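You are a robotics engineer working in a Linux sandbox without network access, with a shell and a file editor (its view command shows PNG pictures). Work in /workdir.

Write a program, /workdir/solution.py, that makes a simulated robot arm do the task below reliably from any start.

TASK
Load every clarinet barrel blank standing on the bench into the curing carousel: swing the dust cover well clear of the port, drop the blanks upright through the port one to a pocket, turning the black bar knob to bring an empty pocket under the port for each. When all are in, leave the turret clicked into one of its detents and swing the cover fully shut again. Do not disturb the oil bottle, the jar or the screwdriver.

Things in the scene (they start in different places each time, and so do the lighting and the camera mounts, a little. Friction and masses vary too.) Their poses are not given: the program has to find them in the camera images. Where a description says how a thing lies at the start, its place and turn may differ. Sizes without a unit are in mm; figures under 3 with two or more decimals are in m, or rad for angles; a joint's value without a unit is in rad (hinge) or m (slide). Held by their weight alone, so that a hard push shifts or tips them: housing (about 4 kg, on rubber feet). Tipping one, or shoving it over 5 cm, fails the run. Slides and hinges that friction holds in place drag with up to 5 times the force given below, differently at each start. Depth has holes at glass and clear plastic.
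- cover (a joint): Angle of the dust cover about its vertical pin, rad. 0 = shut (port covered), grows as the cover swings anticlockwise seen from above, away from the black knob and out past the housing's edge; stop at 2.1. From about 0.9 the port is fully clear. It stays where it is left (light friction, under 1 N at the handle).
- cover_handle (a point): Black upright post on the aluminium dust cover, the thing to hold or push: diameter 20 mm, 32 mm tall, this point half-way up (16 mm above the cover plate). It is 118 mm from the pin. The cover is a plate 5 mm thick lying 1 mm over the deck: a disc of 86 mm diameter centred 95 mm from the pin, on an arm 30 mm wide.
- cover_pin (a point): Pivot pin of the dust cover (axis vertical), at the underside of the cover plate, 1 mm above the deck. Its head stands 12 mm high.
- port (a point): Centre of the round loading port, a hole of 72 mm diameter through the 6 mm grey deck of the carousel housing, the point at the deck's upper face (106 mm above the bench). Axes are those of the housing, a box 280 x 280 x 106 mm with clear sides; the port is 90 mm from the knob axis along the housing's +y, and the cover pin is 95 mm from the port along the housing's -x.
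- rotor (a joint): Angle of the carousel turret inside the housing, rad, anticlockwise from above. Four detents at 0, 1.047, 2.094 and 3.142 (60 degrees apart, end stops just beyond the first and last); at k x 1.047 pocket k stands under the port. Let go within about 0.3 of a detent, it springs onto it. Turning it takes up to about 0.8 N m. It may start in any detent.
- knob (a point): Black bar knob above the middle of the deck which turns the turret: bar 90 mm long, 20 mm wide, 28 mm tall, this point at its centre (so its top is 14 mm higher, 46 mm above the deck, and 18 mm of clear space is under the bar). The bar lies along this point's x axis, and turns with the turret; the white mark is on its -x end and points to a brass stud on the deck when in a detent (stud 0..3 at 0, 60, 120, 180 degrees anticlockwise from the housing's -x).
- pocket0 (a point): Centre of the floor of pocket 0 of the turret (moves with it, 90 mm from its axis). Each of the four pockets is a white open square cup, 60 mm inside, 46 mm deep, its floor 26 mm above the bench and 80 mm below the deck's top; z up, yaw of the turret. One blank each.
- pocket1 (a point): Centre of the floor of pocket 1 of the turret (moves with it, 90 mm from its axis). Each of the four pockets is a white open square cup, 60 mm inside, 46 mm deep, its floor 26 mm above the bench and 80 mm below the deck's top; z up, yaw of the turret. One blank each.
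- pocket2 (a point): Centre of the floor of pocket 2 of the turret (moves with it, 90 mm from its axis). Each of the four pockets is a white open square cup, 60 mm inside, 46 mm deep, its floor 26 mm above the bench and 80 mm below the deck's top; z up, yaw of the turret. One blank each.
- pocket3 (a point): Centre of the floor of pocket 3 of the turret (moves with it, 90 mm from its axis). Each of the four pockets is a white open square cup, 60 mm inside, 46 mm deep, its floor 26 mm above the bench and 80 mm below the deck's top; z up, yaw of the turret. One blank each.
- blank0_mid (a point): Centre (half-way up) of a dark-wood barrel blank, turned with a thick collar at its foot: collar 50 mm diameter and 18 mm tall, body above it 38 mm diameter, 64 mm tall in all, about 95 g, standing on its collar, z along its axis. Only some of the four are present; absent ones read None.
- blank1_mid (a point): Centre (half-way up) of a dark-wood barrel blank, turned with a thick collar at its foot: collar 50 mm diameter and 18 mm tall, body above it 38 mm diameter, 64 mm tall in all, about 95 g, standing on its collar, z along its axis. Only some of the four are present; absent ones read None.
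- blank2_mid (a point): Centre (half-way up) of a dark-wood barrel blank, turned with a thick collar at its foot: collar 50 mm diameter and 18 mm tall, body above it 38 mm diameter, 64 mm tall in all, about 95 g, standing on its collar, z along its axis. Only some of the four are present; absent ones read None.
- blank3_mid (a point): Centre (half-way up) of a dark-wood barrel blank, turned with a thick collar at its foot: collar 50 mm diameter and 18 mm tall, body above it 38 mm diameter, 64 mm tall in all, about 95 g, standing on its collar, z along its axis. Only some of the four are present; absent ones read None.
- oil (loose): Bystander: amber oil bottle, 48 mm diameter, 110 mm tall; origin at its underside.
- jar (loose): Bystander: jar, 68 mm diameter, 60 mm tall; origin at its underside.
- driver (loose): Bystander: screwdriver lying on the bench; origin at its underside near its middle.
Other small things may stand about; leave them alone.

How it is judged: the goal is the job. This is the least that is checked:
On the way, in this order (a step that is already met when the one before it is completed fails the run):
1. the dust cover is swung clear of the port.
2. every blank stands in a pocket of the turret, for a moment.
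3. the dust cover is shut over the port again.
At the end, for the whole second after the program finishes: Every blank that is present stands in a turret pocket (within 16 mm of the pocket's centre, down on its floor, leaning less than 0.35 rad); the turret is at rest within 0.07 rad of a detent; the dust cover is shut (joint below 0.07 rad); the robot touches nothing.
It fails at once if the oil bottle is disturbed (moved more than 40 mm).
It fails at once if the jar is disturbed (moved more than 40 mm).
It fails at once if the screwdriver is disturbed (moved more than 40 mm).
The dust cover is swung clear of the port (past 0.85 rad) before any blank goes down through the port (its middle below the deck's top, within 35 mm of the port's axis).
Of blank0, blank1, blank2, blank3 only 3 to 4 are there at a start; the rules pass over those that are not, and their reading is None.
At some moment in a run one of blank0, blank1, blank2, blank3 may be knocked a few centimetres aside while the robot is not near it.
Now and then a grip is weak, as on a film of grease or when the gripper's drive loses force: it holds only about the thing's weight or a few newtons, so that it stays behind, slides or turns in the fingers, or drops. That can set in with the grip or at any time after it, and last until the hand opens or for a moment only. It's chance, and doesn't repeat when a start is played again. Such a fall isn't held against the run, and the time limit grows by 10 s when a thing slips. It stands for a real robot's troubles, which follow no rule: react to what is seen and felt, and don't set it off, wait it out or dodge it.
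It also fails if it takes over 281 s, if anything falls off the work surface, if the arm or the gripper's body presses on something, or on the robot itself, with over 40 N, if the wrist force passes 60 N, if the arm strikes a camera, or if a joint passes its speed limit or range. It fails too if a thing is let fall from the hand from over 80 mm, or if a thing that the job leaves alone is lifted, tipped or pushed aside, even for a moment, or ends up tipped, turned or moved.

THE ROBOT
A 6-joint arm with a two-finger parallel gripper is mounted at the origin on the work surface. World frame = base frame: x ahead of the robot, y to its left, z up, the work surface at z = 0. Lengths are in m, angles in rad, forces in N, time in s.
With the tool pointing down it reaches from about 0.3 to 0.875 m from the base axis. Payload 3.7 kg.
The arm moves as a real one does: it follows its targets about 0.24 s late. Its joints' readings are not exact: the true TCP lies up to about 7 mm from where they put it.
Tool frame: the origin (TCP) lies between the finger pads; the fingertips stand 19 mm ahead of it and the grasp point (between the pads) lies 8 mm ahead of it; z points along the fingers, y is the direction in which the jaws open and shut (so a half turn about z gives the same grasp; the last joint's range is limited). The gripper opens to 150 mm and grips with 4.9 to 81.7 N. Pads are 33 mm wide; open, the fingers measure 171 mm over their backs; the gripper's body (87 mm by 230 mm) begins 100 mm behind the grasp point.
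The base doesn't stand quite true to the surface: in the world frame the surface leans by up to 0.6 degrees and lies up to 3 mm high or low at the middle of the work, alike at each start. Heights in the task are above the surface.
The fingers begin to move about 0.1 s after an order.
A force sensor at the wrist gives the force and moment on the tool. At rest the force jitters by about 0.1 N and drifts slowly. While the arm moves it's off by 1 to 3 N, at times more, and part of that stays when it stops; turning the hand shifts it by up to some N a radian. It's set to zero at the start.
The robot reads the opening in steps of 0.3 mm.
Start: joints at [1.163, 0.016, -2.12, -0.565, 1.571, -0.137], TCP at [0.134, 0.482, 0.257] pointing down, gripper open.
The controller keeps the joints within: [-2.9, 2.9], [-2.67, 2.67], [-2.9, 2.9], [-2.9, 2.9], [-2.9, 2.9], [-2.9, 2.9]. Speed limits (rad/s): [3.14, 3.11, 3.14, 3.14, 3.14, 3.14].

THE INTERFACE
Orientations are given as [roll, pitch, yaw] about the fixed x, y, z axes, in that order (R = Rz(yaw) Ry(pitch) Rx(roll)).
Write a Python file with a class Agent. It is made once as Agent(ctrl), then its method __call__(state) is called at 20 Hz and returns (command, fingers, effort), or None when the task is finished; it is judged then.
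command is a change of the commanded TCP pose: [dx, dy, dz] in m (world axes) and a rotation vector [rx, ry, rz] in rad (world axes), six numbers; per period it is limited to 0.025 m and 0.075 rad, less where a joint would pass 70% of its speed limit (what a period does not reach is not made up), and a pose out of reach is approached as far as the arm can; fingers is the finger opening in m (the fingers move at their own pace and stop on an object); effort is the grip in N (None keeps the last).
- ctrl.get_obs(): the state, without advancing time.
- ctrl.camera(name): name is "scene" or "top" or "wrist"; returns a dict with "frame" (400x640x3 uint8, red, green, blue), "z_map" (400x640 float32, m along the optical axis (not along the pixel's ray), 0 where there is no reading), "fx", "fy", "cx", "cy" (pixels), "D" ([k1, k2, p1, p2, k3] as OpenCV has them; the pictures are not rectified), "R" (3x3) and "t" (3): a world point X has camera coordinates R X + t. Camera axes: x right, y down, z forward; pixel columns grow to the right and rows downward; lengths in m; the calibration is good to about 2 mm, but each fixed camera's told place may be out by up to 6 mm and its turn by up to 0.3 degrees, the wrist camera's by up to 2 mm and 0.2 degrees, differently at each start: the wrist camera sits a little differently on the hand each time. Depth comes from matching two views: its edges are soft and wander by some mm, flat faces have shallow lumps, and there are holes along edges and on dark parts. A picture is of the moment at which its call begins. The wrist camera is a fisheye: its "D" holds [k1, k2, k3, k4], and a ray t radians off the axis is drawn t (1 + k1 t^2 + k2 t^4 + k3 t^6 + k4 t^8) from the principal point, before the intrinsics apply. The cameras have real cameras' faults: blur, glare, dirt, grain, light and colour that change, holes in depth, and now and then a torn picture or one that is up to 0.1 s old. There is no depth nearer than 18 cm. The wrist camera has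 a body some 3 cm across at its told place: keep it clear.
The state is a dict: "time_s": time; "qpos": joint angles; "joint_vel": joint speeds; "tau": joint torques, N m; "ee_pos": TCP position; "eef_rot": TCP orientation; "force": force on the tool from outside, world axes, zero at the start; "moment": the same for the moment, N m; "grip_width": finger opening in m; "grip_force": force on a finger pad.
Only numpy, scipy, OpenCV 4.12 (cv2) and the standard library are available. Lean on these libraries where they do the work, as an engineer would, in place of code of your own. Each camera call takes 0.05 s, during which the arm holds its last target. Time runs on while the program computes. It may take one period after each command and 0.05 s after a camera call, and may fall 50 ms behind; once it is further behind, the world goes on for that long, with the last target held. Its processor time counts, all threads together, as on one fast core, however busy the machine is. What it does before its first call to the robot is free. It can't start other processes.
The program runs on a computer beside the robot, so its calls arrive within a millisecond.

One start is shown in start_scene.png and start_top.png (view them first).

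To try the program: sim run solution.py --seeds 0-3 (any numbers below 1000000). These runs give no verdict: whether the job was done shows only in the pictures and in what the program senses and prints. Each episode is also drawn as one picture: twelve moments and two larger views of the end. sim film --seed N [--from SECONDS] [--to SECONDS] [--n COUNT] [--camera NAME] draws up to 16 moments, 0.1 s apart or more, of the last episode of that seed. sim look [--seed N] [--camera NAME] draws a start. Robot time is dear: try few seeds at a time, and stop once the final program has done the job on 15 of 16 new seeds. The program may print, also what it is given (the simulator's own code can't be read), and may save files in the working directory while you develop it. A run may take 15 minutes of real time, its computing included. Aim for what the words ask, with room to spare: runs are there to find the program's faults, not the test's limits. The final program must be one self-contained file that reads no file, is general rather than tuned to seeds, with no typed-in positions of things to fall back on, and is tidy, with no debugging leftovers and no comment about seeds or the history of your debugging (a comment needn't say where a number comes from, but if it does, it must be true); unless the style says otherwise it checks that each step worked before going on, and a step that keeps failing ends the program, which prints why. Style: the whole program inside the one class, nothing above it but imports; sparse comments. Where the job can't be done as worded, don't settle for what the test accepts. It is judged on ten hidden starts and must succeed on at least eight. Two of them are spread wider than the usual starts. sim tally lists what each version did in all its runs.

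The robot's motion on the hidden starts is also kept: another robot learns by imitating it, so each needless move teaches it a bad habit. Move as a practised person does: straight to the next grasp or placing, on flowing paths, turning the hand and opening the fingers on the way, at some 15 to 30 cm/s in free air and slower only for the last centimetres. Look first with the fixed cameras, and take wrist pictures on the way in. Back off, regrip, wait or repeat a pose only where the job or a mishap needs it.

View /workdir/start_scene.png

View /workdir/start_top.png

```bash
cd /workdir; ls -la; sim --help; sim run --help; sim look --help; sim film --help; nproc; python3 -V; python3 -c "import matplotlib; print(matplotlib.__version__)"
```

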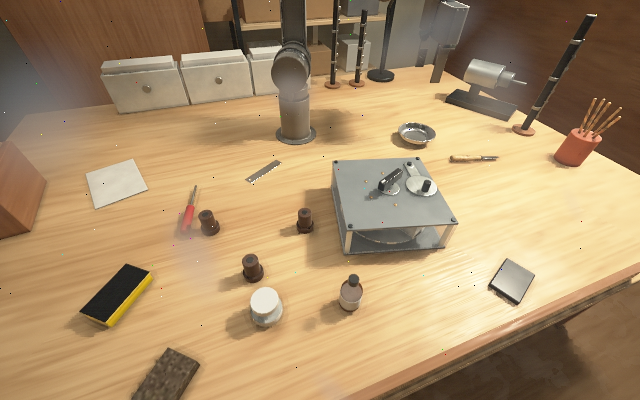

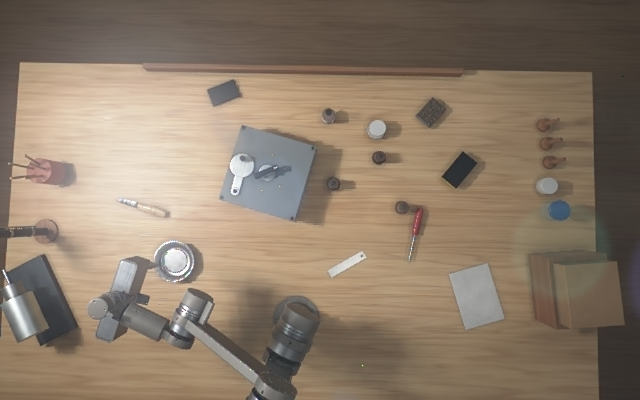

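```text
total 620
drwxr-xr-x  3 agent agent   4096 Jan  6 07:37 .
drwxr-xr-x 23 root  root    4096 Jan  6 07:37 ..
drwxr-xr-x  2 agent agent   4096 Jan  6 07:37 pics
-rw-r--r--  1 agent agent 348813 Jan  1  1970 start_scene.png
-rw-r--r--  1 agent agent 270168 Jan  1  1970 start_top.png
usage: sim [-h] {run,look,film,tally} ...

positional arguments:
  {run,look,film,tally}

options:
  -h, --help            show this help message and exit
usage: sim run [-h] [--seeds SEEDS] [--film] program

positional arguments:
  program

options:
  -h, --help     show this help message and exit
  --seeds SEEDS
  --film
usage: sim look [-h] [--seed SEED] [--camera CAMERA]

options:
  -h, --help       show this help message and exit
  --seed SEED
  --camera CAMERA
usage: sim film [-h] [--seed SEED] [--from START] [--to STOP] [--n N]
                [--camera CAMERA]

options:
  -h, --help       show this help message and exit
  --seed SEED
  --from START
  --to STOP
  --n N
  --camera CAMERA
4
Python 3.13.15
Traceback (most recent call last):
  File "<string>", line 1, in <module>
    import matplotlib; print(matplotlib.__version__)
    ^^^^^^^^^^^^^^^^^
ModuleNotFoundError: No module named 'matplotlib'
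```

```bash
cd /workdir; mkdir -p data; cat > cap.py <<'E'
import numpy as np, pickle, time, os
class Agent:
    def __init__(s, ctrl):
        s.c=ctrl
    def __call__(s, st):
        d={'st':st}
        for n in ('top','scene','wrist'):
            d[n]=[s.c.camera(n) for i in range(3 if n!='wrist' else 1)]
        i=len(os.listdir('/workdir/data'))
        pickle.dump(d,open('/workdir/data/s_%d.pkl'%time.time_ns(),'wb'))
        print(st)
        for n in ('top','scene','wrist'):
            print(n,{k:v for k,v in d[n][0].items() if k not in('frame','z_map')})
        return None
E
sim run cap.py --seeds 0-0; ls -la data pics; sim tally
```

```text
seed 0: ran (1.65 s)
  peaks (forces smoothed over 0.04 s; joint_speed as a share of its limit): {'wrist_N': 0.04, 'joint_speed': 0.0}
  printed:
    {'time_s': 0.0, 'qpos': array([ 1.16319551,  0.01619918, -2.12046072, -0.56427304,  1.57080464,
           -0.13681633]), 'joint_vel': array([ 0.0019895 , -0.003482  , -0.00366084, -0.00188492, -0.00317292,
           -0.00011452]), 'tau': array([ -0.04449737, -20.73232581,  16.87750065,  -4.83053713,
            -0.02271898,   0.02131355]), 'ee_pos': array([0.13351847, 0.4813024 , 0.25686475]), 'eef_rot': array([-3.14136748e+00,  1.57453551e-03,  1.30001201e+00]), 'force': array([0., 0., 0.]), 'moment': array([-2.87080981e-05, -4.03932112e-04,  2.44342735e-04]), 'grip_force': 0.0, 'grip_width': 0.149894}
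    top {'fx': 490.84, 'fy': 490.84, 'cx': 316.42, 'cy': 177.2, 'D': array([0., 0., 0., 0., 0.]), 'R': array([[-0.00733325, -0.99995788,  0.00551912],
           [-0.99698079,  0.00688453, -0.07734275],
           [ 0.0773015 , -0.00606963, -0.99698929]]), 't': array([-0.08446999,  0.53139114,  1.78390489])}
    scene {'fx': 276.77777777777777, 'fy': 276.77777777777777, 'cx': 319.5, 'cy': 199.5, 'D': array([0.0016, 0.    , 0.    , 0.    , 0.    ]), 'R': array([[ 0.35351135,  0.93542805, -0.00202304],
           [ 0.67042014, -0.25486819, -0.69683501],
           [-0.65235463,  0.2449828 , -0.7172286 ]]), 't': array([-0.11094739, -0.29194096,  1.18005881])}
    wrist {'fx': 247.14000000000001, 'fy': 247.24400000000003, 'cx': 317.41999999999996, 'cy': 201.988, 'D': array([-0.0218 ,  0.00162, -0.00095, -0.00025]), 'R': array([[ 9.63909612e-01, -2.66228808e-01, -6.94597184e-04],
           [-2.57537229e-01, -9.33095725e-01,  2.51011839e-01],
           [-6.74747082e-02, -2.41773839e-01, -9.67983768e-01]]), 't': array([0.01667092, 0.45094944, 0.57593594])}
1 run
data:
total 12264
drwxr-xr-x 2 agent agent     4096 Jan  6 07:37 .
drwxr-xr-x 4 agent agent     4096 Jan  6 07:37 ..
-rw-r--r-- 1 agent agent 12547489 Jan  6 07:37 s_1799221057401722932.pkl

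pics:
total 8
drwxr-xr-x 2 agent agent 4096 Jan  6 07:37 .
drwxr-xr-x 4 agent agent 4096 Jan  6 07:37 ..
version 1, cap.py: 1 runs, on seeds 0; peak wrist force 0 N, highest fall 0 mm, largest shift of a thing to be left alone 0 mm
The program as it stands hasn't run.
```

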